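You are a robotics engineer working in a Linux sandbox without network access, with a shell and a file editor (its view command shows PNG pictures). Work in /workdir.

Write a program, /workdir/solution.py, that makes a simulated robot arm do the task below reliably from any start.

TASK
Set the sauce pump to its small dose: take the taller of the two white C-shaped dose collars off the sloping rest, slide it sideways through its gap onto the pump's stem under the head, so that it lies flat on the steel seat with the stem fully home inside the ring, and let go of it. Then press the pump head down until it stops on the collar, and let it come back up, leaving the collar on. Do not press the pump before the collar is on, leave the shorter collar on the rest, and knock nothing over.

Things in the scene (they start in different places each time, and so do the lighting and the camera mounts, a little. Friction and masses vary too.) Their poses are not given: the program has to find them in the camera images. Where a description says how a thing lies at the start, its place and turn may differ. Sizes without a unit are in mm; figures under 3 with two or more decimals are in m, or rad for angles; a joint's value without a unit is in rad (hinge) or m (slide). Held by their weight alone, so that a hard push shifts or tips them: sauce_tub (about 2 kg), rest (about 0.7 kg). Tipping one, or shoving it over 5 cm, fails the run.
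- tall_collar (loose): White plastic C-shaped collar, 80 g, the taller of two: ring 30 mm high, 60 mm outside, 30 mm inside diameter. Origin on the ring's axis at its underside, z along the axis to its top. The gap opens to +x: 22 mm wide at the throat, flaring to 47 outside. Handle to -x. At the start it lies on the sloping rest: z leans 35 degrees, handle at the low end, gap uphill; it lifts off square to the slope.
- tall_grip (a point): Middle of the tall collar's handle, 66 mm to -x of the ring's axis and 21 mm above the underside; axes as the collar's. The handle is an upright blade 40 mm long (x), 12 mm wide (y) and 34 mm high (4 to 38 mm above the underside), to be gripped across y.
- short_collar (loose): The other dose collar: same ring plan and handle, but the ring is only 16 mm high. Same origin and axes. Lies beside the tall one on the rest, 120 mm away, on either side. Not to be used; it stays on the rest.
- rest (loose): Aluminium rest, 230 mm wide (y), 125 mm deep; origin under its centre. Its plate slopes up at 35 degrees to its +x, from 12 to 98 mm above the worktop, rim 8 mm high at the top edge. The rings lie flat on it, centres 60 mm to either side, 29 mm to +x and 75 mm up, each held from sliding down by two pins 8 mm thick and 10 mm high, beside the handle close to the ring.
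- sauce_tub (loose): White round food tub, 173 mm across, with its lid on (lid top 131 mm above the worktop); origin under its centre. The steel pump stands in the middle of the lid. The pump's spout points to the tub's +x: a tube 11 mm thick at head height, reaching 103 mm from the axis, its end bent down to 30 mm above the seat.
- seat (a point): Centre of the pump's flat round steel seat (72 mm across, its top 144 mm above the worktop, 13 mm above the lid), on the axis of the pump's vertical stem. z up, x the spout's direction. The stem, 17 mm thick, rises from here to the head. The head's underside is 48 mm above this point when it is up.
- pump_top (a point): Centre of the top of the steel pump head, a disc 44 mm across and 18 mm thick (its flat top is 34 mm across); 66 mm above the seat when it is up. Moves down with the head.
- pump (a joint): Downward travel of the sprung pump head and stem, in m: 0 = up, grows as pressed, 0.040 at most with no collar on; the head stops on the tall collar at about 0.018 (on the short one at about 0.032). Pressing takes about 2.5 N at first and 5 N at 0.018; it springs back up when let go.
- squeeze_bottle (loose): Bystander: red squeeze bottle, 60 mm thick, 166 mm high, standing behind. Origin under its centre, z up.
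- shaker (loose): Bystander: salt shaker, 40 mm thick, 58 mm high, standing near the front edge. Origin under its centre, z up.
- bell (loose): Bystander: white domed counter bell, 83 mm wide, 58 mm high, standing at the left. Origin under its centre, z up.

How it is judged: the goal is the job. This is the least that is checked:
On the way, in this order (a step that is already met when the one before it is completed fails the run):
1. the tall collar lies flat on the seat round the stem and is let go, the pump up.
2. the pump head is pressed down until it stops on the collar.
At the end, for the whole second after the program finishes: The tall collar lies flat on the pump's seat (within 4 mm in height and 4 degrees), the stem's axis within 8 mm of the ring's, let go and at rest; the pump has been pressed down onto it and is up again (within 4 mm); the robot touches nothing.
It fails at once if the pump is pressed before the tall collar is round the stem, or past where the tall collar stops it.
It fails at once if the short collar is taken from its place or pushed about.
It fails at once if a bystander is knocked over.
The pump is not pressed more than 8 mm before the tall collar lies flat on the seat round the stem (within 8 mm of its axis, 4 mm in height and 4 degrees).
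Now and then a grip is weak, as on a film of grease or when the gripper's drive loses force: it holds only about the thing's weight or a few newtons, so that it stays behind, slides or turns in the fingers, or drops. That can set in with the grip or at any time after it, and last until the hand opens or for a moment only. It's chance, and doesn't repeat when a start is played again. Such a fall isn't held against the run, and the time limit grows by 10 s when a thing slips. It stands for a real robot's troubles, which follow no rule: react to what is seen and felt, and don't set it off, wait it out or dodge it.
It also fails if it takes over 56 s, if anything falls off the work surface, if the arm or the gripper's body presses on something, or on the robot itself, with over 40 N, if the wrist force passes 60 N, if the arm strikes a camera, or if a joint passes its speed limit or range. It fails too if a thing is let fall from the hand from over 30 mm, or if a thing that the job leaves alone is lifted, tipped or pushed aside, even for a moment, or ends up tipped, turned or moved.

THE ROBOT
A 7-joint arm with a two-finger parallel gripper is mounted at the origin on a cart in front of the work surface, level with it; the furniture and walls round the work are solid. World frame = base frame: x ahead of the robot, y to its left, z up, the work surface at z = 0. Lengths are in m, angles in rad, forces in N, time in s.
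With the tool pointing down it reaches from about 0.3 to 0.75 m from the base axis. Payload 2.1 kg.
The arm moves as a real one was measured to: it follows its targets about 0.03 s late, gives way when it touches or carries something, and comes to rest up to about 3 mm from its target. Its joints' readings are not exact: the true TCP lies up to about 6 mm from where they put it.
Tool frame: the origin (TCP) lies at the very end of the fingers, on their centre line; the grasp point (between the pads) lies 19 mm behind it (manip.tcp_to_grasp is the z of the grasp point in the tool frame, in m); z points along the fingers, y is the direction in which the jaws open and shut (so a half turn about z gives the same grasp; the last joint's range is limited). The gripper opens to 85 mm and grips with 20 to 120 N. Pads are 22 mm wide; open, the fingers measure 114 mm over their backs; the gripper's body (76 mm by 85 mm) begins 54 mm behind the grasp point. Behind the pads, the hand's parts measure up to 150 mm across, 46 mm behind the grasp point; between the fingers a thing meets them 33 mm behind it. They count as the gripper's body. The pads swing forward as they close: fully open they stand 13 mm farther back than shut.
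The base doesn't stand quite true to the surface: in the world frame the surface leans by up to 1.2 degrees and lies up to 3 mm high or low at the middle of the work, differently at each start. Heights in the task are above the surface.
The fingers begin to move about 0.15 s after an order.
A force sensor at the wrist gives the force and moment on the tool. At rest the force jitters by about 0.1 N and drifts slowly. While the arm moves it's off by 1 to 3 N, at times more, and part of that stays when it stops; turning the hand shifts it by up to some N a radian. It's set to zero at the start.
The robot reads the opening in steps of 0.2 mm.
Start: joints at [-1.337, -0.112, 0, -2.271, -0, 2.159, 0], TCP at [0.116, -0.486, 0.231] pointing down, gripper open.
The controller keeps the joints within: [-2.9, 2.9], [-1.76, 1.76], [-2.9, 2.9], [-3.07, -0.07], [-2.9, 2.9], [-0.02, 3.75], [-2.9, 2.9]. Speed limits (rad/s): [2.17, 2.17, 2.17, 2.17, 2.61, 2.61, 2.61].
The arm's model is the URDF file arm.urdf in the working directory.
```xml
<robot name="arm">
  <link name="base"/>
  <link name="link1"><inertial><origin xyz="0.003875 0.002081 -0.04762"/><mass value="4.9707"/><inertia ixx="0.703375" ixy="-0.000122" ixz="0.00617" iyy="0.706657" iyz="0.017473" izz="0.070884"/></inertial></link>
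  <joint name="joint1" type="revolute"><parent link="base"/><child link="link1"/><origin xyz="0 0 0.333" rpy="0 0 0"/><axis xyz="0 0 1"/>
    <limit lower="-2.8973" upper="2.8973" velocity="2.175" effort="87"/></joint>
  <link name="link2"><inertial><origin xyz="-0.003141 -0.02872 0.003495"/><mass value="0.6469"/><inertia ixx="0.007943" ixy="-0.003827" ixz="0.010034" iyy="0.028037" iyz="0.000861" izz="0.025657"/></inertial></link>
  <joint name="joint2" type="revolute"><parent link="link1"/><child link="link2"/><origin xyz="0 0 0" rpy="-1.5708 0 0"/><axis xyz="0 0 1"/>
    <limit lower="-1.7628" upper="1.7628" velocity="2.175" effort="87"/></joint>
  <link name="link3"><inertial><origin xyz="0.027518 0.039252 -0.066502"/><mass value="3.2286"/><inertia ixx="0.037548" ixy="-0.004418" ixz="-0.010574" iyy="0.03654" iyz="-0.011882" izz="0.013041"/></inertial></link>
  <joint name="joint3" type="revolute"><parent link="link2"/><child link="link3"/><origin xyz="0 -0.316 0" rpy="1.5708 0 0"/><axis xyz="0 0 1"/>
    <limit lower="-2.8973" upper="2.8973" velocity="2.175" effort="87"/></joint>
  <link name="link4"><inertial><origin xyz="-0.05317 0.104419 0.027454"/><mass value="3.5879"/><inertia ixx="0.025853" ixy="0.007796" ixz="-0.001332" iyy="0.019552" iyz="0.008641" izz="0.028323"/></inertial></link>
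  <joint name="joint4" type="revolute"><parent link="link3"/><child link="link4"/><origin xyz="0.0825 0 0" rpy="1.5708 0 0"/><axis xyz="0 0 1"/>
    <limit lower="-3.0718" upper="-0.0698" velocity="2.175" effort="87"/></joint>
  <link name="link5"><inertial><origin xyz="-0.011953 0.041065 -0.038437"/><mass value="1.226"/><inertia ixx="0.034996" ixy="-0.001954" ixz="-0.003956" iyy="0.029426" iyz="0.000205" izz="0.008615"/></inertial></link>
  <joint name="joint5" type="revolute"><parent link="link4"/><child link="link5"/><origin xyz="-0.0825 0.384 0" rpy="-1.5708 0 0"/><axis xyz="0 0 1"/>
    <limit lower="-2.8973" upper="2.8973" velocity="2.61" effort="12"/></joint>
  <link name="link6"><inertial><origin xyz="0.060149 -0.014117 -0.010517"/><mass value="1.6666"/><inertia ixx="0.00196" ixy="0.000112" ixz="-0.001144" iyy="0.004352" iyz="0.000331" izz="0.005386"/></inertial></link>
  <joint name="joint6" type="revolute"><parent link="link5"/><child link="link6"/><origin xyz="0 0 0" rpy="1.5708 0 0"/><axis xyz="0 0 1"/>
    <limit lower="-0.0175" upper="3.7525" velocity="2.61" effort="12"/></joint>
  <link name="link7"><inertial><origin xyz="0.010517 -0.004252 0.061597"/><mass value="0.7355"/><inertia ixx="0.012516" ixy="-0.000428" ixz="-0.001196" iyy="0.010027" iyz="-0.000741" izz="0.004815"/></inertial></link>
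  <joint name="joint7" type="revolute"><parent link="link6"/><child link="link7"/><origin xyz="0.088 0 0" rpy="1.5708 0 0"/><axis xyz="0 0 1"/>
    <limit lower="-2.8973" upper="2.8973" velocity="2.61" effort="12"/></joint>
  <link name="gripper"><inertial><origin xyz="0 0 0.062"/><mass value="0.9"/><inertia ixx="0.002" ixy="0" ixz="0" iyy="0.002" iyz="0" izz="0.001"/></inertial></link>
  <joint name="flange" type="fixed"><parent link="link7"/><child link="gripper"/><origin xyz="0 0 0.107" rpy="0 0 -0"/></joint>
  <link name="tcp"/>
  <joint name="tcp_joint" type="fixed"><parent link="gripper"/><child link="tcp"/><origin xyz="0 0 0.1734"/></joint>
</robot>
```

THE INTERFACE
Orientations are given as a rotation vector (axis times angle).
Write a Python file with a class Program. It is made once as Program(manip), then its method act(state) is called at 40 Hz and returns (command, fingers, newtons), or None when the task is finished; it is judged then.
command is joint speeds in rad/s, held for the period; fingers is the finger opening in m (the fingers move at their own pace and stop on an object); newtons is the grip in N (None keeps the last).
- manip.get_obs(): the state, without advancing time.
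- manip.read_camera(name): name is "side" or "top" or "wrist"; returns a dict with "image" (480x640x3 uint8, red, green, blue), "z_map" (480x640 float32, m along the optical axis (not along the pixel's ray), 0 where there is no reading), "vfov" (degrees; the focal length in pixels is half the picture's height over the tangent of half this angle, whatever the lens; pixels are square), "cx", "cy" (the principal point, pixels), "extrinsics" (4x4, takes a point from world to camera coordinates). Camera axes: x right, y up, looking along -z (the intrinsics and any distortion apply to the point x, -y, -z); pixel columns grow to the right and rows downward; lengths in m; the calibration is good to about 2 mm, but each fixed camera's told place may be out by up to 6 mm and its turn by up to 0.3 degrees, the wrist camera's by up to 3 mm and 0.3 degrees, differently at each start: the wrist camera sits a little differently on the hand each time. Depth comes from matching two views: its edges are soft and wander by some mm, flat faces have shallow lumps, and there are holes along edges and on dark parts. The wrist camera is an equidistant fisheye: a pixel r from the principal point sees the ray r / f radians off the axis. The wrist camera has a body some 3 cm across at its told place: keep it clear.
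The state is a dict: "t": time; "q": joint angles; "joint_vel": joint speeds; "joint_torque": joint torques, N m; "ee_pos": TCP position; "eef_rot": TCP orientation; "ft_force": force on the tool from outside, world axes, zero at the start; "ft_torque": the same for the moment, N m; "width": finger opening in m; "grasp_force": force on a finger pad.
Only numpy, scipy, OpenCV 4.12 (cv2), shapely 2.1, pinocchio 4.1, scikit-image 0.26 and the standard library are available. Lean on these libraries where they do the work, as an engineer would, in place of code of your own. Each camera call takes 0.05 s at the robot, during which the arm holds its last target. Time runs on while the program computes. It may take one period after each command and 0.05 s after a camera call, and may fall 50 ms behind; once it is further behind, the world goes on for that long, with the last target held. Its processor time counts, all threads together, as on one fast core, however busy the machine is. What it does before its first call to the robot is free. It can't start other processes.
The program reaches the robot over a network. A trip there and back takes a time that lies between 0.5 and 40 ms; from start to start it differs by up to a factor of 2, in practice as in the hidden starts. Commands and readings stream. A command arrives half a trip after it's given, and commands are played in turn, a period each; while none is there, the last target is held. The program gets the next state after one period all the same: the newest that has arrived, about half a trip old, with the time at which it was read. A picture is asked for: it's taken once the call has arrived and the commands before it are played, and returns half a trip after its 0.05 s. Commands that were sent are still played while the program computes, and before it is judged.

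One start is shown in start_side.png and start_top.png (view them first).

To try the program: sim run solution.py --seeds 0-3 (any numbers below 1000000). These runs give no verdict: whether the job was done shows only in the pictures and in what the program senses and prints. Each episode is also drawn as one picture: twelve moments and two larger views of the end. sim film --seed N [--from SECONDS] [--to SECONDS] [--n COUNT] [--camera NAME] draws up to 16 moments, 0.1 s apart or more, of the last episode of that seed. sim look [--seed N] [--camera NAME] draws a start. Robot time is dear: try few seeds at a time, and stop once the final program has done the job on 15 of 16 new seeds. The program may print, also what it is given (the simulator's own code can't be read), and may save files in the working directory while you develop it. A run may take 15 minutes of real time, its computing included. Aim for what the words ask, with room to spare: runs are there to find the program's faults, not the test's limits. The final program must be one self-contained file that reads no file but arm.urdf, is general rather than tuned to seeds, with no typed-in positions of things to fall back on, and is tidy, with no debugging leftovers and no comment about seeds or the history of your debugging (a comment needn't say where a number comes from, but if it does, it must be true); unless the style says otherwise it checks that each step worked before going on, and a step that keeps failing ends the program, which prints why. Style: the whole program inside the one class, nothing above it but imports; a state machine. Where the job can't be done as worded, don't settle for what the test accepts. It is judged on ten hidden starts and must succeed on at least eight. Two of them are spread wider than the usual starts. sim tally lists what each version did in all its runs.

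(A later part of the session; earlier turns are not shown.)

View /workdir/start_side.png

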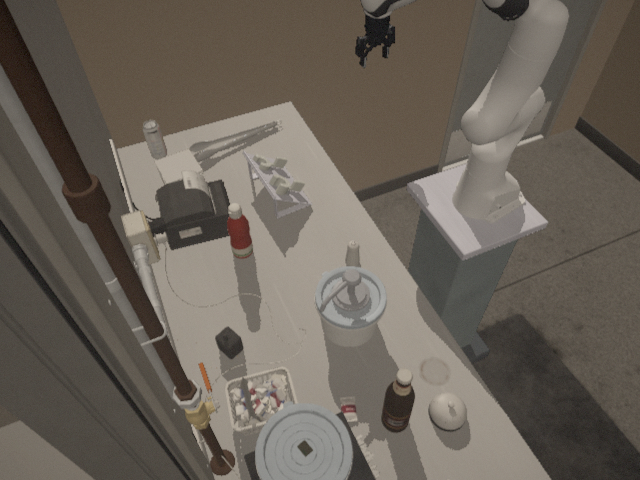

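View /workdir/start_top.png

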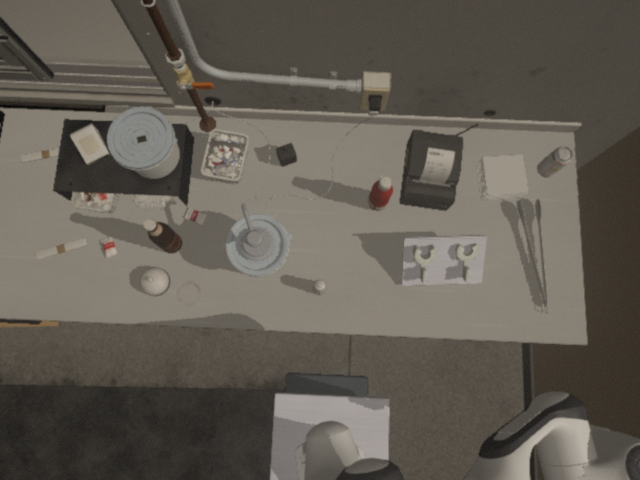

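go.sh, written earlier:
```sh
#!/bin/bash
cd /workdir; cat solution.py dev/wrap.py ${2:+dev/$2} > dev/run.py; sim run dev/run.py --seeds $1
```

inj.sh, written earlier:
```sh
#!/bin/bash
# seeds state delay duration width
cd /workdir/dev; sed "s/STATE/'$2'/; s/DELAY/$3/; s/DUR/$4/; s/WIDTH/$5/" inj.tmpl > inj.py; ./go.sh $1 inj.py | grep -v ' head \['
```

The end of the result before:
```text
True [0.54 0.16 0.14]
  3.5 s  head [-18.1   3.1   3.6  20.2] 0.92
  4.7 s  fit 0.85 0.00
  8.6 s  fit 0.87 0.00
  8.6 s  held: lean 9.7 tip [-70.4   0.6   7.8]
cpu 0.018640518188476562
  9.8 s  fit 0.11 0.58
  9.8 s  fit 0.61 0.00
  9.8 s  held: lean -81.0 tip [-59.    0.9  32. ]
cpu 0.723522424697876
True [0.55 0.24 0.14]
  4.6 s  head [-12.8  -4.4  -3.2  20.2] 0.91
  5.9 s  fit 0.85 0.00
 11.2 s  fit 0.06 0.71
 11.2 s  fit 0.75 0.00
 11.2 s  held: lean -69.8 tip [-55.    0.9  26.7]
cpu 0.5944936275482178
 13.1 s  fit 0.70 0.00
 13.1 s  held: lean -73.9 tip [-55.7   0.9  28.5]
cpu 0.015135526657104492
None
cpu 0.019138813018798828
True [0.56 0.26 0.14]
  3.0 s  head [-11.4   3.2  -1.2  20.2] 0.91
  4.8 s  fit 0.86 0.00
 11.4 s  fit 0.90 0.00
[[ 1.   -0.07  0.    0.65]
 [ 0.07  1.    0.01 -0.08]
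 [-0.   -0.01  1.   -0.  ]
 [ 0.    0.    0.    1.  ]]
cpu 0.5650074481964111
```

```bash
cd /workdir; PYTHONPATH=dev python3 - <<'E'
from ed import Ed
e=Ed('solution.py')
e.rep('''        at_rest = (abs(sloped[:, 1]) < 0.14) & (sloped[:, 0] > -0.14) & (sloped[:, 0] + 0.7 * sloped[:, 2] < 0.08)
''','''        plan = self.into(self.plate @ self.pose((0, 0, 0), 0, self.SLOPE), points)
        at_rest = (abs(plan[:, 0] + 0.029) < 0.08) & (abs(plan[:, 1]) < 0.13)
''')
e.save()
E
cd dev; python3 t4.py 60284 8;  ./inj.sh 9-11 carry 0.1 1.0 0.01197 | grep -v -e 'at the gap'
```

```text
True [0.55 0.24 0.14]
  4.6 s  head [-12.8  -4.4  -3.2  20.2] 0.91
  5.9 s  fit 0.85 0.00
 19.0 s  fit 0.85 0.00
[[ 0.02 -1.    0.02  0.64]
 [ 1.    0.02 -0.01 -0.01]
 [ 0.01  0.02  1.   -0.  ]
 [ 0.    0.    0.    1.  ]]
cpu 0.6320140361785889
seed 9: ran (42.8 s, 2.1 s of it while the program computed)
  peaks (forces smoothed over 0.04 s; joint_speed as a share of its limit): {'wrist_N': 14.03, 'joint_speed': 0.77}
  printed:
      0.0 s  -> survey  w 85.4 gf 0
      0.0 s  -> view_pump  w 85.4 gf 0
      2.6 s  -> view_rest  w 85.0 gf 0
      3.8 s  fit 0.86 0.00
      3.8 s  -> grasp  w 85.0 gf 0
      4.4 s  fit 0.85 0.00
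      6.4 s  -> lift  w 10.7 gf 80
      7.7 s  the collar has left the hand
      7.7 s  -> search  w 0.0 gf 0
      9.2 s  fit 0.85 0.00
      9.2 s  found the collar at [ 0.582 -0.158  0.076], up [ 0.57 -0.04  0.82]
      9.2 s  -> grasp  w 85.0 gf 0
     10.9 s  fit 0.85 0.00
     12.8 s  -> lift  w 10.7 gf 81
     14.2 s  fit 0.86 0.00
     14.2 s  held: lean 9.9 tip [-70.4  -0.7   7.9]
     14.2 s  -> carry  w 10.7 gf 80
     15.4 s  fit 0.15 0.60
     15.4 s  fit 0.61 0.00
     15.4 s  held: lean -79.8 tip [-59.4  -0.9  31.7]
     15.4 s  the collar sits badly in the fingers
     15.4 s  -> set_down  w 12.0 gf 1
     17.8 s  fit 0.60 0.00
     17.8 s  fit 0.61 0.00
     17.8 s  held: lean -79.8 tip [-59.6   0.9  31.8]
     21.9 s  -> search  w 45.0 gf 0
     23.0 s  fit 0.83 0.01
     23.0 s  found the collar at [ 0.424 -0.208  0.004], up [-0.    0.01  1.  ]
     23.0 s  -> grasp  w 85.0 gf 0
     24.3 s  fit 0.87 0.01
     26.3 s  -> lift  w 10.7 gf 80
     27.6 s  fit 0.87 0.01
     27.6 s  held: lean 10.0 tip [-71.9   1.    8.4]
     27.6 s  -> carry  w 10.7 gf 80
     29.0 s  fit 0.86 0.00
     29.0 s  held: lean 10.1 tip [-71.9   1.3   8.5]
     29.0 s  -> align  w 10.7 gf 80
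     30.2 s  fit 0.84 0.00
     30.2 s  held: lean 10.2 tip [-71.9   1.    8.6]
     30.6 s  fit 0.84 0.00
     30.6 s  held: lean 10.1 tip [-71.9   1.2   8.5]
     30.6 s  -> insert  w 10.7 gf 80
     34.0 s  -> inspect  w 45.0 gf 0
     34.7 s  fit 0.47 0.00
     34.7 s  on the seat: offset [2.5 0.7 0. ] mm, tilt 0.1 deg
     34.7 s  -> press  w 85.0 gf 0
     39.4 s  pressed 20.2 mm, to a stop
     40.7 s  -> inspect  w 0.0 gf 0
     41.4 s  fit 0.48 0.00
     41.4 s  on the seat: offset [ 1.6 -0.5  0.1] mm, tilt 0.5 deg
     41.4 s  done
     41.4 s  -> None  w 77.9 gf 0
    data/r1557.pkl
seed 10: ran (43.36 s, 2.23 s of it while the program computed)
  peaks (forces smoothed over 0.04 s; joint_speed as a share of its limit): {'wrist_N': 13.55, 'joint_speed': 0.74}
  printed:
      0.0 s  -> survey  w 85.4 gf 0
      0.0 s  -> view_pump  w 85.4 gf 0
      2.9 s  -> view_rest  w 85.0 gf 0
      4.1 s  fit 0.86 0.00
      4.1 s  -> grasp  w 85.0 gf 0
      4.9 s  fit 0.84 0.00
      6.8 s  -> lift  w 10.9 gf 78
      8.1 s  the collar has left the hand
      8.1 s  -> search  w 0.0 gf 0
      9.7 s  fit 0.84 0.00
      9.7 s  found the collar at [ 0.51  -0.189  0.073], up [ 0.56 -0.02  0.83]
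      9.7 s  -> grasp  w 85.0 gf 0
     11.7 s  fit 0.88 0.00
     13.7 s  -> lift  w 10.9 gf 78
     15.0 s  fit 0.89 0.00
     15.0 s  held: lean 10.0 tip [-70.5   1.    8.2]
     15.0 s  -> carry  w 10.9 gf 78
     16.3 s  fit 0.08 0.72
     16.3 s  fit 0.74 0.00
     16.3 s  held: lean -70.8 tip [-55.2   0.8  27.1]
     16.3 s  the collar sits badly in the fingers
     16.3 s  -> set_down  w 10.7 gf 79
     18.5 s  fit 0.71 0.00
     18.5 s  held: lean -70.8 tip [-55.3  -0.9  27. ]
     23.3 s  -> search  w 45.0 gf 0
     24.5 s  fit 0.82 0.00
     24.5 s  found the collar at [ 0.64  -0.006 -0.002], up [0.01 0.01 1.  ]
     24.5 s  -> grasp  w 85.0 gf 0
     25.6 s  fit 0.87 0.00
     27.6 s  -> lift  w 10.9 gf 79
     28.9 s  fit 0.89 0.00
     28.9 s  held: lean 10.0 tip [-71.9   0.9   8.2]
     28.9 s  -> carry  w 10.9 gf 79
     30.1 s  fit 0.88 0.00
     30.1 s  held: lean 10.1 tip [-71.8   1.3   8.1]
     30.1 s  -> align  w 10.9 gf 79
     31.3 s  fit 0.87 0.00
     31.3 s  held: lean 9.9 tip [-71.7   0.8   8. ]
     31.3 s  -> insert  w 10.9 gf 79
     34.7 s  -> inspect  w 45.0 gf 0
     35.4 s  fit 0.47 0.01
     35.4 s  on the seat: offset [ 1.9 -1.8 -0.1] mm, tilt 0.4 deg
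     35.4 s  -> press  w 85.0 gf 0
     40.0 s  pressed 17.3 mm, to a stop
     41.2 s  -> inspect  w 0.0 gf 0
     41.9 s  fit 0.46 0.00
     41.9 s  on the seat: offset [ 1.8 -1.7  0. ] mm, tilt 0.3 deg
     41.9 s  done
     41.9 s  -> None  w 81.2 gf 0
    data/r2965.pkl
seed 11: ran (37.44 s, 2.17 s of it while the program computed)
  peaks (forces smoothed over 0.04 s; joint_speed as a share of its limit): {'wrist_N': 14.54, 'joint_speed': 0.76}
  printed:
      0.0 s  -> survey  w 85.4 gf 0
      0.0 s  -> view_pump  w 85.4 gf 0
      3.0 s  -> view_rest  w 85.0 gf 0
      4.2 s  fit 0.85 0.01
      4.2 s  -> grasp  w 85.0 gf 0
      4.8 s  fit 0.86 0.00
      6.7 s  -> lift  w 10.9 gf 80
      8.1 s  fit 0.90 0.00
      8.1 s  held: lean 8.3 tip [-70.2   1.2   8.1]
      8.1 s  -> carry  w 11.7 gf 18
      9.2 s  fit 0.13 0.63
      9.2 s  fit 0.78 0.00
      9.2 s  held: lean -66.0 tip [-54.2   0.9  26.3]
      9.2 s  the collar sits badly in the fingers
      9.2 s  -> set_down  w 12.0 gf 1
     12.0 s  fit 0.79 0.00
     12.0 s  held: lean -66.0 tip [-54.6   0.8  26.3]
     16.9 s  -> search  w 45.0 gf 0
     17.9 s  fit 0.82 0.00
     17.9 s  found the collar at [ 0.399 -0.279 -0.004], up [-0.01 -0.01  1.  ]
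     17.9 s  -> grasp  w 85.0 gf 0
     19.2 s  fit 0.89 0.00
     21.1 s  -> lift  w 10.9 gf 80
     22.5 s  fit 0.87 0.00
     22.5 s  held: lean 6.0 tip [-71.   -0.7   9.2]
     22.5 s  -> carry  w 10.7 gf 82
     23.8 s  fit 0.88 0.00
     23.8 s  held: lean 6.0 tip [-70.9   1.2   9.1]
     23.8 s  -> align  w 10.7 gf 83
     25.0 s  fit 0.90 0.00
     25.0 s  held: lean 6.0 tip [-70.9   1.1   9.1]
     25.5 s  fit 0.88 0.00
     25.5 s  held: lean 6.0 tip [-70.9   1.5   9.1]
     25.5 s  -> insert  w 10.7 gf 83
     28.9 s  -> inspect  w 45.0 gf 0
     29.5 s  fit 0.48 0.00
     29.5 s  on the seat: offset [ 2.1  1.7 -0. ] mm, tilt 0.5 deg
     29.5 s  -> press  w 85.0 gf 0
     34.0 s  pressed 17.5 mm, to a stop
     35.2 s  -> inspect  w 0.0 gf 0
     36.0 s  fit 0.47 0.00
     36.0 s  on the seat: offset [2.6 1.4 0. ] mm, tilt 0.8 deg
     36.0 s  done
     36.0 s  -> None  w 77.9 gf 0
    data/r32954.pkl
seed 9 drawn, picture: /workdir/pics/film_25_9.png
seed 10 drawn, picture: /workdir/pics/film_25_10.png
seed 11 drawn, picture: /workdir/pics/film_25_11.png
3 run
```

```bash
cd /workdir/dev; F="grep -v -e ^$ -e >.survey -e view_ -e fit.0.8 -e drawn -e printed"; ./inj.sh 12-13 lift 0.5 30 0.012 | $F;  ./inj.sh 14 align 0.6 30 0.01197 | $F; ./inj.sh 15 insert 0.0 30 0.01199 | $F
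```

```text
seed 12: ran (42.38 s, 1.53 s of it while the program computed)
  peaks (forces smoothed over 0.04 s; joint_speed as a share of its limit): {'wrist_N': 13.33, 'joint_speed': 0.78}
      4.7 s  -> grasp  w 85.0 gf 0
      7.4 s  -> lift  w 10.7 gf 80
      8.7 s  fit 0.00 0.82
      8.7 s  fit 0.00 0.21
      8.7 s  held: lean -106.0 tip [-49.4   0.1  31.9]
      8.7 s  the collar sits badly in the fingers
      8.7 s  -> set_down  w 12.0 gf 0
     12.3 s  fit 0.00 0.22
     12.3 s  fit 0.00 0.05
     12.3 s  held: lean -126.0 tip [-52.3   0.1  37.8]
     16.4 s  -> search  w 45.0 gf 0
     19.1 s  found the collar at [ 0.38  -0.24   0.003], up [ 0.02 -0.01  1.  ]
     19.1 s  -> grasp  w 85.0 gf 0
     23.3 s  -> lift  w 10.5 gf 80
     24.6 s  held: lean 0.2 tip [-68.   -0.9   8.3]
     24.6 s  -> carry  w 10.5 gf 80
     28.9 s  held: lean 0.1 tip [-67.8  -1.3   8.2]
     28.9 s  -> align  w 10.5 gf 80
     30.1 s  held: lean 0.2 tip [-68.   -1.    8.3]
     30.1 s  at the gap: offset [-29.4  -0.9   7.4] mm, tilt 0.3 deg
     30.1 s  -> insert  w 10.5 gf 80
     33.5 s  -> inspect  w 45.0 gf 0
     34.0 s  fit 0.48 0.00
     34.0 s  on the seat: offset [1.9 0.8 0.1] mm, tilt 0.2 deg
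     34.0 s  -> press  w 85.0 gf 0
     38.8 s  pressed 21.0 mm, to a stop
     40.1 s  -> inspect  w 0.0 gf 0
     40.8 s  fit 0.46 0.00
     40.8 s  on the seat: offset [ 2.5 -0.6  0.2] mm, tilt 0.2 deg
     40.8 s  done
     40.8 s  -> None  w 81.2 gf 0
    data/r55118.pkl
seed 13: ran (40.93 s, 2.87 s of it while the program computed)
  peaks (forces smoothed over 0.04 s; joint_speed as a share of its limit): {'wrist_N': 13.29, 'joint_speed': 0.76}
      5.0 s  -> grasp  w 85.0 gf 0
      7.7 s  -> lift  w 10.7 gf 79
      9.0 s  fit 0.00 0.83
      9.0 s  fit 0.00 0.24
      9.0 s  held: lean -104.8 tip [-49.3  -0.2  31.6]
      9.0 s  the collar sits badly in the fingers
      9.0 s  -> set_down  w 12.0 gf 0
     10.8 s  fit 0.00 0.25
     10.8 s  fit 0.00 0.05
     10.8 s  held: lean -125.1 tip [-52.1  -0.2  37.6]
     14.9 s  -> search  w 45.0 gf 0
     16.4 s  fit 0.33 0.02
     18.6 s  fit 0.21 0.03
     20.2 s  found the collar at [ 0.405 -0.284  0.002], up [-0.    0.01  1.  ]
     20.2 s  -> grasp  w 85.0 gf 0
     24.4 s  -> lift  w 10.7 gf 80
     25.7 s  held: lean 10.0 tip [-70.9   1.    8.5]
     25.7 s  -> carry  w 10.7 gf 80
     27.1 s  held: lean 9.8 tip [-70.8  -0.4   8.4]
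     27.1 s  -> align  w 10.7 gf 80
     28.4 s  held: lean 9.8 tip [-70.8  -1.4   8.4]
     28.4 s  at the gap: offset [-30.2  -1.7   7.2] mm, tilt 0.2 deg
     28.8 s  held: lean 9.9 tip [-70.9  -1.    8.4]
     28.8 s  at the gap: offset [-29.3   0.3   6.7] mm, tilt 0.2 deg
     28.8 s  -> insert  w 10.7 gf 80
     32.2 s  -> inspect  w 45.0 gf 0
     32.8 s  fit 0.52 0.00
     32.8 s  on the seat: offset [ 2.1 -0.1  0.1] mm, tilt 0.2 deg
     32.8 s  -> press  w 85.0 gf 0
     37.6 s  pressed 20.9 mm, to a stop
     38.9 s  -> inspect  w 0.0 gf 0
     39.6 s  fit 0.50 0.00
     39.6 s  on the seat: offset [ 1.7 -0.8  0.1] mm, tilt 0.3 deg
     39.6 s  done
     39.6 s  -> None  w 77.9 gf 0
    data/r40421.pkl
2 run
seed 14: ran (46.35 s, 1.82 s of it while the program computed)
  peaks (forces smoothed over 0.04 s; joint_speed as a share of its limit): {'wrist_N': 13.35, 'joint_speed': 0.75}
      3.9 s  -> grasp  w 85.0 gf 0
      6.6 s  -> lift  w 10.7 gf 80
      8.0 s  held: lean 9.9 tip [-70.3   1.    8.3]
      8.0 s  -> carry  w 10.7 gf 80
      9.4 s  held: lean 9.7 tip [-70.3   0.8   8.3]
      9.4 s  -> align  w 10.7 gf 80
     10.6 s  held: lean 4.6 tip [-68.6   1.2   8.2]
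     10.6 s  at the gap: offset [-31.9  -1.8   1.8] mm, tilt 5.0 deg
     11.2 s  held: lean 0.5 tip [-67.4   0.8   8.5]
     11.2 s  at the gap: offset [-32.9   0.4   1.4] mm, tilt 4.1 deg
     11.7 s  held: lean -3.4 tip [-66.    1.1   8.7]
     11.7 s  at the gap: offset [-31.9  -0.    1.4] mm, tilt 4.0 deg
     12.3 s  held: lean -7.5 tip [-64.7   1.3   9. ]
     12.3 s  at the gap: offset [-32.1   0.    1.4] mm, tilt 4.1 deg
     12.6 s  could not line the gap up with the stem
     12.6 s  -> back_off  w 12.0 gf 1
     14.6 s  fit 0.13 0.65
     14.6 s  fit 0.75 0.00
     14.6 s  held: lean -66.7 tip [-52.8   0.8  25.2]
     14.6 s  the collar sits badly in the fingers
     14.6 s  -> set_down  w 12.0 gf 1
     16.5 s  fit 0.31 0.00
     16.5 s  fit 0.31 0.00
     16.5 s  held: lean -90.5 tip [-54.    0.6  34.7]
     21.4 s  -> search  w 45.0 gf 0
     22.5 s  fit 0.60 0.00
     22.5 s  found the collar at [ 0.459 -0.385  0.022], up [-1.    0.01 -0.  ]
     22.5 s  -> tip_flat  w 85.0 gf 0
     26.3 s  -> search  w 0.0 gf 0
     27.1 s  found the collar at [ 0.437 -0.406  0.003], up [ 0.   -0.01  1.  ]
     27.1 s  -> grasp  w 84.1 gf 0
     30.1 s  -> lift  w 10.7 gf 81
     31.4 s  held: lean 9.9 tip [-71.8   1.    8.4]
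     31.4 s  -> carry  w 10.7 gf 81
     32.9 s  held: lean 9.9 tip [-71.7   1.2   8.4]
     32.9 s  -> align  w 10.7 gf 80
     34.1 s  held: lean 9.8 tip [-71.8   1.1   8.3]
     34.1 s  at the gap: offset [-29.6  -0.9   7.1] mm, tilt 0.2 deg
     34.1 s  -> insert  w 10.7 gf 80
     37.5 s  -> inspect  w 45.0 gf 0
     38.2 s  fit 0.48 0.01
     38.2 s  on the seat: offset [ 2.4 -1.3  0.3] mm, tilt 0.3 deg
     38.2 s  -> press  w 85.0 gf 0
     42.9 s  pressed 20.0 mm, to a stop
     44.2 s  -> inspect  w 0.0 gf 0
     44.9 s  fit 0.49 0.01
     44.9 s  on the seat: offset [ 1.5 -1.2  0.2] mm, tilt 0.5 deg
     44.9 s  done
     44.9 s  -> None  w 81.2 gf 0
    data/r84897.pkl
1 run
seed 15: ran (24.92 s, 0.23 s of it while the program computed)
  peaks (forces smoothed over 0.04 s; joint_speed as a share of its limit): {'wrist_N': 14.05, 'joint_speed': 0.76}
      4.8 s  -> grasp  w 85.0 gf 0
      7.4 s  -> lift  w 10.7 gf 80
      8.7 s  fit 0.91 0.00
      8.7 s  held: lean 9.9 tip [-71.3   1.1   8.8]
      8.7 s  -> carry  w 10.7 gf 80
     11.1 s  held: lean 9.8 tip [-71.3   1.    8.7]
     11.1 s  -> align  w 10.7 gf 80
     12.3 s  held: lean 9.8 tip [-71.3   1.3   8.7]
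     12.3 s  at the gap: offset [-30.6  -1.2   6.9] mm, tilt 0.2 deg
     12.8 s  held: lean 9.9 tip [-71.3   0.8   8.8]
     12.8 s  at the gap: offset [-30.6  -0.1   6.6] mm, tilt 0.2 deg
     12.8 s  -> insert  w 10.7 gf 80
     16.2 s  -> inspect  w 45.0 gf 0
     16.9 s  fit 0.48 0.00
     16.9 s  on the seat: offset [ 2.6  0.4 -0.2] mm, tilt 0.6 deg
     16.9 s  -> press  w 85.0 gf 0
     21.6 s  pressed 20.1 mm, to a stop
     22.9 s  -> inspect  w 0.0 gf 0
     23.6 s  fit 0.47 0.01
     23.6 s  on the seat: offset [ 2.1 -0.8  0. ] mm, tilt 0.4 deg
     23.6 s  done
     23.6 s  -> None  w 77.9 gf 0
    data/r83432.pkl
1 run
```

```bash
cd /workdir/dev; python3 sh.py 84897; python3 tr.py 84897 16.4 21 8 | cut -c1-160; python3 sh.py 84897 12 13 >/dev/null; cd ..; sim film --seed 14 --from 16 --to 27 --n 16 --camera wrist
```

```text
[(0, 'survey', 0.0), (1, 'survey', 0.0), (2, 'view_pump', 2.7), (3, 'view_rest', 3.9), (4, 'grasp', 4.7), (5, 'lift', 8.0), (6, 'carry', 9.4), (7, 'align', 10.6), (8, 'align', 11.2), (9, 'align', 11.7), (10, 'align', 12.3), (11, 'back_off', 14.6), (12, 'set_down', 16.5), (13, 'search', 22.5), (14, 'search', 27.1), (15, 'grasp', 28.1), (16, 'lift', 31.4), (17, 'carry', 32.9), (18, 'align', 34.1), (19, 'inspect', 38.2), (20, 'inspect', 44.9)]
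16.42 set_down cmd [ 544.65 -292.37  112.87] err [ 2.1  -1.56 -0.98] F [1.61 0.77 0.08] M [-0.43  0.37 -0.01] w 12.0 1
17.02 set_down cmd [ 544.65 -292.37  100.07] err [-0.08 -0.14  9.67] F [-0.57  1.22  1.69] M [-0.44  0.43  0.  ] w 12.0 1
17.22 set_down cmd [ 544.65 -292.37   92.53] err [-0.74 -0.44 -4.82] F [-0.1   0.6  -3.57] M [-0.54  0.6   0.01] w 12.0 1
17.42 set_down cmd [ 544.68 -292.4    89.53] err [ 1.22 -1.21  3.45] F [0.1  0.74 1.44] M [-0.45  0.42  0.  ] w 12.0 1
17.62 set_down cmd [ 544.73 -292.45   83.53] err [-0.66 -0.16  1.33] F [-0.61  0.3  -1.84] M [-0.49  0.52  0.  ] w 11.7 16
17.82 set_down cmd [ 542.1  -295.12   77.53] err [2.52 2.24 4.19] F [-1.04  1.72  5.95] M [0.21 0.22 0.09] w 11.7 17
18.02 set_down cmd [ 535.03 -302.2    78.32] err [5.41 1.74 3.27] F [1.9  0.83 7.1 ] M [ 0.48 -0.31 -0.  ] w 11.7 17
18.22 set_down cmd [ 527.97 -309.27   78.09] err [5.83 1.32 3.53] F [1.18 1.55 6.13] M [ 0.4  -0.3  -0.02] w 11.7 16
18.42 set_down cmd [ 520.9  -316.35   78.01] err [6.   1.51 3.6 ] F [0.52 0.58 6.03] M [ 0.41 -0.31 -0.02] w 11.7 17
18.62 set_down cmd [ 513.83 -323.42   78.13] err [5.89 1.34 3.46] F [0.98 1.75 5.63] M [ 0.36 -0.27 -0.02] w 11.7 16
18.82 set_down cmd [ 506.76 -330.49   78.74] err [5.75 1.34 2.9 ] F [0.67 1.74 5.42] M [ 0.26 -0.18 -0.02] w 11.7 16
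19.02 set_down cmd [ 499.7  -337.57   78.09] err [5.88 1.47 3.43] F [0.67 1.39 7.31] M [ 0.55 -0.4  -0.  ] w 11.7 17
19.22 set_down cmd [ 492.63 -344.64   78.48] err [5.76 1.31 3.05] F [1.11 1.12 5.11] M [ 0.35 -0.26 -0.02] w 11.7 16
19.42 set_down cmd [ 485.56 -351.72   78.22] err [5.81 1.41 3.34] F [1.7  1.33 6.95] M [ 0.38 -0.3  -0.03] w 11.7 16
19.62 set_down cmd [ 478.49 -358.79   78.02] err [5.7  1.41 3.49] F [0.59 1.6  6.69] M [ 0.43 -0.32 -0.01] w 11.7 17
19.82 set_down cmd [ 471.43 -365.86   78.24] err [5.66 1.66 3.29] F [1.12 2.07 5.88] M [ 0.42 -0.32 -0.01] w 11.7 16
20.02 set_down cmd [ 464.36 -372.94   78.94] err [5.4  1.98 2.62] F [0.74 1.28 5.16] M [ 0.24 -0.18 -0.02] w 11.7 16
20.22 set_down cmd [ 460.83 -376.47   78.19] err [ 2.24 -0.67  3.39] F [0.74 0.05 5.8 ] M [ 0.2  -0.15 -0.03] w 11.7 16
20.42 set_down cmd [ 460.83 -376.47   78.19] err [ 1.64 -1.13  3.35] F [-0.54  0.23  5.96] M [-0.03  0.2   0.01] w 11.7 17
20.62 set_down cmd [ 460.83 -376.47   78.19] err [ 0.33  0.   -0.3 ] F [ 0.4   0.23 -0.52] M [-0.43  0.5   0.02] w 35.0 0
20.82 set_down cmd [ 460.83 -376.47   78.19] err [ 0.62 -0.44 -0.03] F [ 0.03  0.92 -0.31] M [-0.44  0.47  0.01] w 45.0 0
picture: /workdir/pics/part_2_14.png
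```

View /workdir/pics/part_2_14.png

View /workdir/pics/a.png

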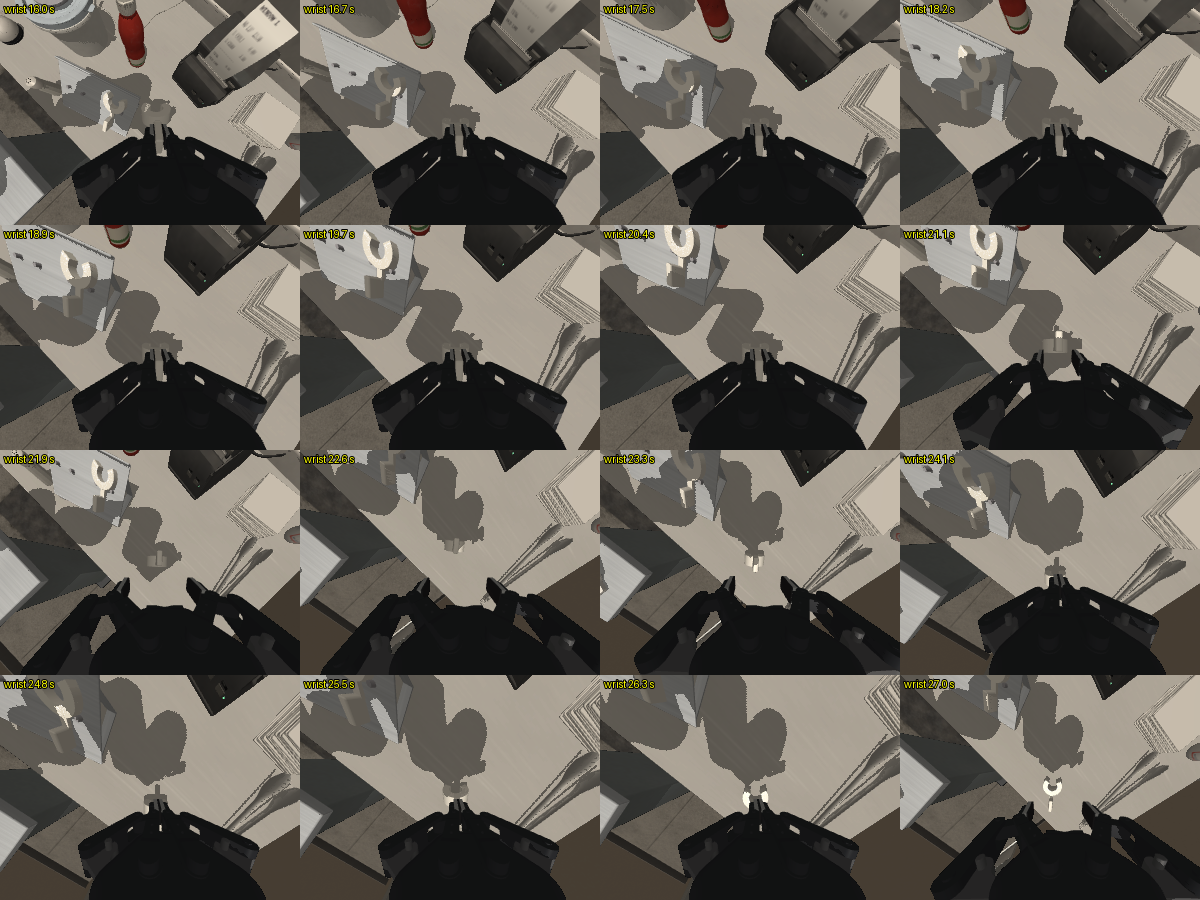

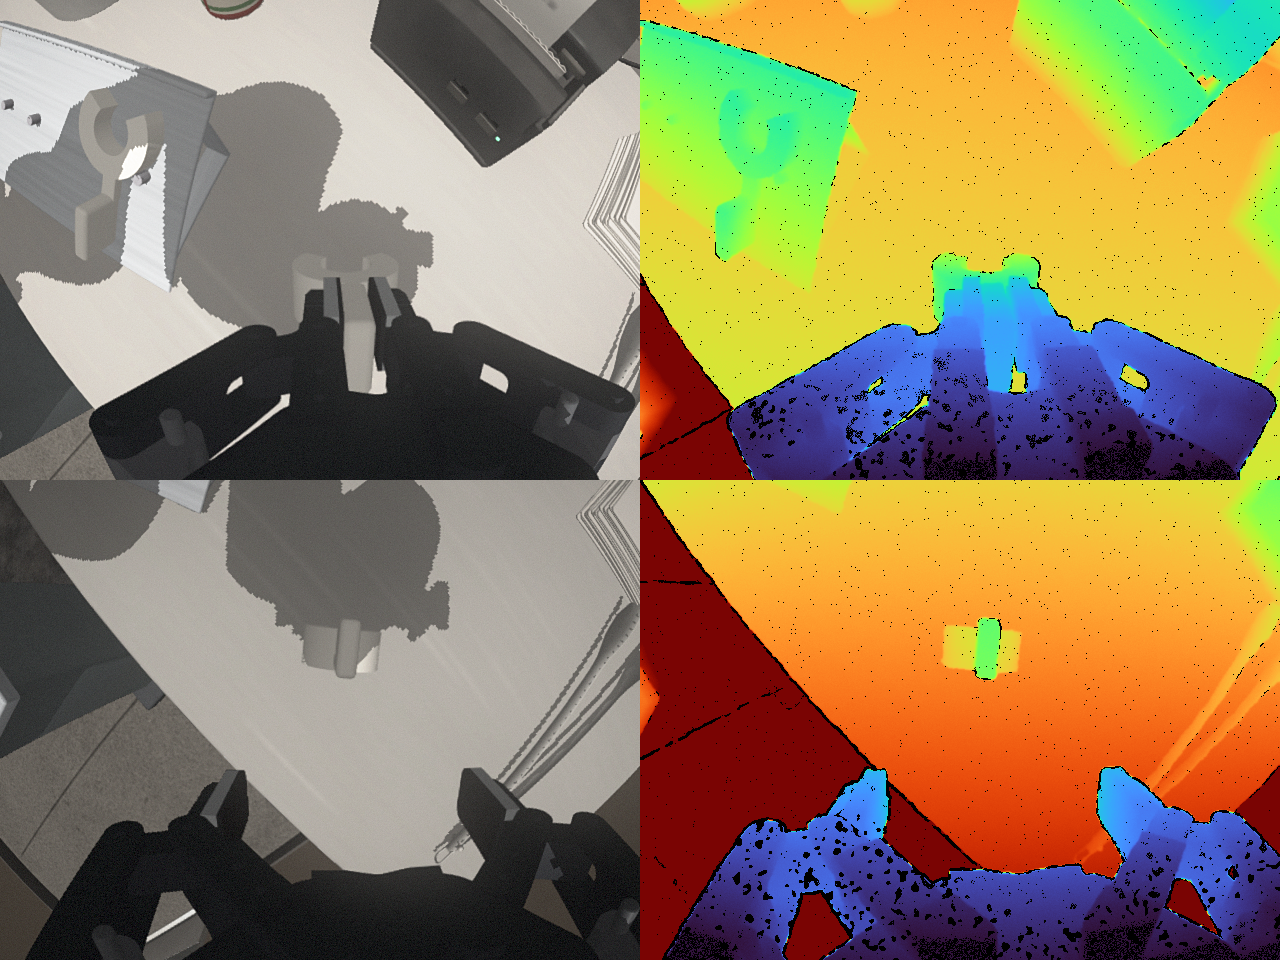

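```bash
cd /workdir; PYTHONPATH=dev python3 - <<'E'
from ed import Ed
e=Ed('solution.py')
e.between("    def measure_hold","    def check_hold",'''    def measure_hold(self, view):
        """Update the collar's pose in the hand; False if it is gone.

        A collar that is there but not recognised is taken to be hanging."""
        tool = self.tool()
        x, y, z = self.into(tool, view["points"]).T
        near = (np.hypot(x, z) < 0.1) & (abs(y) < 0.04)
        beyond_fingers = near & ((z > 0.005) | (x < -0.03))
        if not self.holding() or beyond_fingers.sum() < 40:
            self.report("the collar has left the hand")
            return False
        view = dict(view, points=view["points"][beyond_fingers | (near & (abs(y) < 0.005))])
        collar = self.fit_collar(view, [tool @ self.held], hidden=0.4)
        if collar is None:
            guesses = [tool @ self.turned(angle, slide)
                       for angle in np.radians(np.arange(-48, 121, 12)) for slide in (0, 0.012)]
            collar = self.fit_collar(view, guesses, hidden=0.8)
        if collar is None:
            self.held = self.turned(max(np.radians(70) - self.nose_down(), 0))
        else:
            self.held = np.linalg.inv(tool) @ collar
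        self.collar = tool @ self.held
        self.report(f"held: lean {np.degrees(self.lean()):.1f} tip {np.round(np.linalg.inv(self.held)[:3, 3] * 1e3, 1)}")
        return True

''')
e.rep('''        if not self.holding():
            self.report("the collar has left the hand")
            return "search"
        self.measure_hold(view)
''','''        if not self.measure_hold(view):
            return "search"
''')
e.rep('''        if not self.holding():
            return "search"
        self.measure_hold(view)
''','''        if not self.measure_hold(view):
            return "search"
''')
e.rep('''        nose_down = -np.arcsin(self.collar[2, 0])
        return np.minimum([self.LEAN, 0, -self.LEAN], np.radians(25) - nose_down)
''','''        return np.minimum([self.LEAN, 0, -self.LEAN], np.radians(25) - self.nose_down())

    def nose_down(self):
        """How far the collar is pitched, ring downwards."""
        return np.arctan2(-self.collar[2, 0], self.collar[2, 2])
''')
e.rep('''        nose_down = -self.lean()
        pitch = nose_down - np.clip(nose_down - np.pi / 4, 0, np.pi / 4)
''','''        hand_tilt = np.clip(-self.lean() - np.pi / 4, 0, np.pi / 4)
        pitch = -self.lean() - hand_tilt
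''')
e.rep("+ 0.05, 0.17, 0.3)","+ 0.05, 0.25, 0.3)")
e.between("    def state_align","    def state_back_off",'''    def state_align(self):
        """Line the gap up with the stem, measuring both in the same picture."""
        self.skim = self.SKIM
        free = yield from self.move([self.collar_at(0.060, 0.014),
                                     self.collar_at(self.MOUTH, self.skim + 0.001)], 0.12, limit=8)
        for _ in range(4):
            view = yield from self.steady_look()
            trouble = self.check_hold(view)
            if trouble:
                return trouble
            if not free or not self.locate_pump(view):
                break
            offset, tilt = self.misfit(self.collar)
            self.report(f"at the gap: offset {np.round(offset * 1e3, 1)} mm, tilt {np.degrees(tilt):.1f} deg")
            level = tilt < np.radians(2)
            if level and abs(offset[1]) < 0.0012 and abs(offset[2] - self.skim) < 0.003:
                return "insert"
            if not level and offset[2] < 0.003:
                self.report("the ring has sagged onto the seat; sliding it on from there")
                self.skim = 0.0005
            free = yield from self.move([self.corrected(self.collar_at(self.MOUTH, self.skim))], 0.05, limit=8)
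        self.report("could not line the gap up with the stem")
        return "back_off"

    def state_insert(self):
        """Slide the collar round the stem, lower it onto the seat and let go."""
        free = yield from self.move([self.corrected(self.collar_at(0, self.skim))], 0.04, limit=6)
        if not free:
            self.report("the collar caught on the way in")
            return "back_off"
        yield from self.settle(self.collar_at(-0.001, self.skim / 2))
        yield from self.move([self.corrected(self.collar_at(-0.001, -0.0005))], 0.012, limit=3)
        yield from self.let_go()
        return "inspect"

''')
e.save()
E
cd dev; cat > inv.py <<'E'


_B2 = Program
class Program(_B2):
    MODE='inv'
    def act(s, st):
        r=super().act(st)
        return r
    def state_carry(s):
        if hasattr(s,'_done'):
            return (yield from super().state_carry())
        s._done=1
        yield from s.travel([s.collar_at(.12,.03)])
        if s.MODE=='inv':
            s.fingers=.01197; yield from s.wait(1.2); s.fingers=0; yield from s.wait(.4); s.measure_hold(s.look())
        opts=s.set_down_options();poses=[]
        for o in opts:
            c=o[0]@s.held;yaw=np.arctan2(-c[0,1],c[1,1]);p=c[:3,3]-.07*np.array([np.cos(yaw),np.sin(yaw),0])
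            C=s.pose((p[0],p[1],0),yaw,np.radians(115),0) if s.MODE=='inv' else s.pose((p[0],p[1],0),yaw,0,np.radians(62))
            C[2,3]=.012-s.apply(C,s.skin)[:,2].min()
            T=C@np.linalg.inv(s.held)
            if s.MODE!='inv':T=s.raised(T,.03)
            if s.hand_clearance(T)>0:poses.append([s.raised(T,.05),T])
        k=yield from s.travel(*poses)
        yield from s.move([poses[k][1]],.1,10)
        yield from s.let_go()
        s.report('STAGED')
        return 'search'
E
sed "s/MODE='inv'$/MODE='side'/" inv.py > side.py;  F="grep -v -e ^$ -e >.survey -e view_ -e head.\[ -e drawn -e printed"; ./go.sh 16-17 inv.py | grep -v -e 'head \[' -e view_; ./go.sh 18 side.py | grep -v -e 'head \[' -e view_
```

```text
seed 16: ran (12.16 s, 0.45 s of it while the program computed)
  peaks (forces smoothed over 0.04 s; joint_speed as a share of its limit): {'wrist_N': 4.48, 'joint_speed': 0.73}
  printed:
      0.0 s  -> survey  w 85.4 gf 0
      3.9 s  fit 0.87 0.00
      3.9 s  -> grasp  w 85.0 gf 0
      4.6 s  fit 0.86 0.00
      6.6 s  -> lift  w 10.7 gf 80
      7.9 s  fit 0.87 0.00
      7.9 s  held: lean 9.8 tip [-70.8   0.6   8.2]
      7.9 s  -> carry  w 10.7 gf 80
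     10.7 s  the collar has left the hand
     10.7 s  giving up: no way to get there in step 'carry'
     10.7 s  -> None  w 0.0 gf 0
    data/r73978.pkl
seed 17: ran (12.27 s, 0.98 s of it while the program computed)
  peaks (forces smoothed over 0.04 s; joint_speed as a share of its limit): {'wrist_N': 6.75, 'joint_speed': 0.73}
  printed:
      0.0 s  -> survey  w 85.4 gf 0
      4.0 s  fit 0.85 0.00
      4.0 s  -> grasp  w 85.0 gf 0
      4.6 s  fit 0.86 0.01
      6.6 s  -> lift  w 10.7 gf 80
      7.9 s  fit 0.00 0.78
      7.9 s  fit 0.85 0.00
      7.9 s  held: lean 5.0 tip [-70.3  -1.4  29.4]
      7.9 s  -> carry  w 8.7 gf 80
     10.9 s  the collar has left the hand
     10.9 s  giving up: no way to get there in step 'carry'
     10.9 s  -> None  w 0.0 gf 0
    data/r75256.pkl
seed 16 drawn, picture: /workdir/pics/film_31_16.png
seed 17 drawn, picture: /workdir/pics/film_31_17.png
2 run
seed 18: ran (23.27 s, 3.3 s of it while the program computed)
  peaks (forces smoothed over 0.04 s; joint_speed as a share of its limit): {'wrist_N': 4.99, 'joint_speed': 0.77}
  printed:
      0.0 s  -> survey  w 85.4 gf 0
      3.8 s  fit 0.84 0.00
      3.8 s  -> grasp  w 85.0 gf 0
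      4.5 s  fit 0.88 0.00
      6.5 s  -> lift  w 10.5 gf 80
      7.8 s  fit 0.86 0.00
      7.8 s  held: lean 9.9 tip [-70.6  -0.6   8.3]
      7.8 s  -> carry  w 10.5 gf 80
     12.2 s  STAGED
     12.2 s  -> search  w 45.0 gf 0
     13.8 s  fit 0.35 0.30
     15.5 s  fit 0.33 0.34
     17.0 s  fit 0.98 0.00
     17.0 s  fit 0.31 0.24
     19.7 s  fit 0.41 0.29
     21.3 s  fit 0.73 0.16
     21.3 s  giving up: the collar is nowhere to be seen in step 'search'
     21.3 s  -> None  w 85.0 gf 0
    data/r58154.pkl
seed 18 drawn, picture: /workdir/pics/film_32_18.png
1 run
```

```bash
cd /workdir/dev; python3 sh.py 58154 6 7 8; python3 tr.py 75256 6.5 8 4 | cut -c1-170
```

View /workdir/pics/a.png

```text
[(0, 'survey', 0.0), (1, 'survey', 0.0), (2, 'view_pump', 2.6), (3, 'view_rest', 3.8), (4, 'grasp', 4.5), (5, 'lift', 7.8), (6, 'search', 13.8), (7, 'search', 15.5), (8, 'search', 17.0), (9, 'search', 19.7), (10, 'search', 21.3)]
6.51 grasp cmd [ 526.17 -228.91   39.42] err [ 1.19 -0.46  0.05] F [ 1.51 -0.87 -0.1 ] M [-0.08  0.82  0.  ] w 10.7 80
6.61 lift cmd [ 525.67 -228.98   40.05] err [ 1.55 -0.23 -0.68] F [1.05 0.11 0.87] M [0.02 0.78 0.07] w 10.7 80
6.71 lift cmd [ 523.67 -229.29   42.84] err [ 3.41  0.06 -3.08] F [ 1.83 -0.51 -0.36] M [0.07 0.68 0.09] w 11.8 10
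6.81 lift cmd [ 520.51 -229.78   47.71] err [ 4.86  0.1  -4.93] F [ 1.3  -0.21 -0.31] M [0.1  0.69 0.12] w 11.8 7
6.91 lift cmd [ 515.62 -230.53   54.04] err [ 6.13  0.07 -5.04] F [ 2.49 -0.15 -0.72] M [0.09 0.72 0.1 ] w 11.8 7
7.01 lift cmd [ 513.33 -230.89   62.59] err [ 3.16 -0.5  -6.07] F [ 1.2  -0.14 -0.8 ] M [0.09 0.82 0.13] w 11.8 5
7.11 lift cmd [ 513.68 -230.83   72.67] err [ 0.54 -1.5  -6.74] F [ 0.1  -0.27 -1.67] M [-0.17  1.07 -0.05] w 8.7 83
7.21 lift cmd [ 513.64 -230.84   82.53] err [ 2.13 -1.96 -5.92] F [ 0.5  -1.52  0.62] M [-0.16  0.87 -0.03] w 8.7 80
7.31 lift cmd [ 513.64 -230.84   91.54] err [ 2.51 -1.06 -5.35] F [ 2.03  0.41 -0.3 ] M [-0.09  0.92 -0.03] w 8.7 80
7.41 lift cmd [ 513.64 -230.84   98.98] err [ 1.85 -1.07 -4.26] F [ 1.7   0.03 -0.11] M [-0.12  0.93 -0.02] w 8.7 80
7.51 lift cmd [ 513.64 -230.84  104.29] err [ 1.55 -1.34 -2.56] F [ 1.67  0.05 -0.41] M [-0.15  0.91 -0.04] w 8.7 80
7.61 lift cmd [ 513.64 -230.84  107.05] err [ 1.47 -1.24 -0.95] F [ 0.95 -0.74  0.01] M [-0.12  0.89 -0.03] w 8.7 80
7.71 lift cmd [ 513.64 -230.84  107.4 ] err [ 1.26 -1.02  0.17] F [ 1.02 -1.06 -0.15] M [-0.09  0.9  -0.02] w 8.7 80
7.81 lift cmd [ 513.64 -230.84  107.4 ] err [ 0.87 -0.83 -0.15] F [ 1.06 -0.79 -0.63] M [-0.11  0.92 -0.02] w 8.7 80
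```

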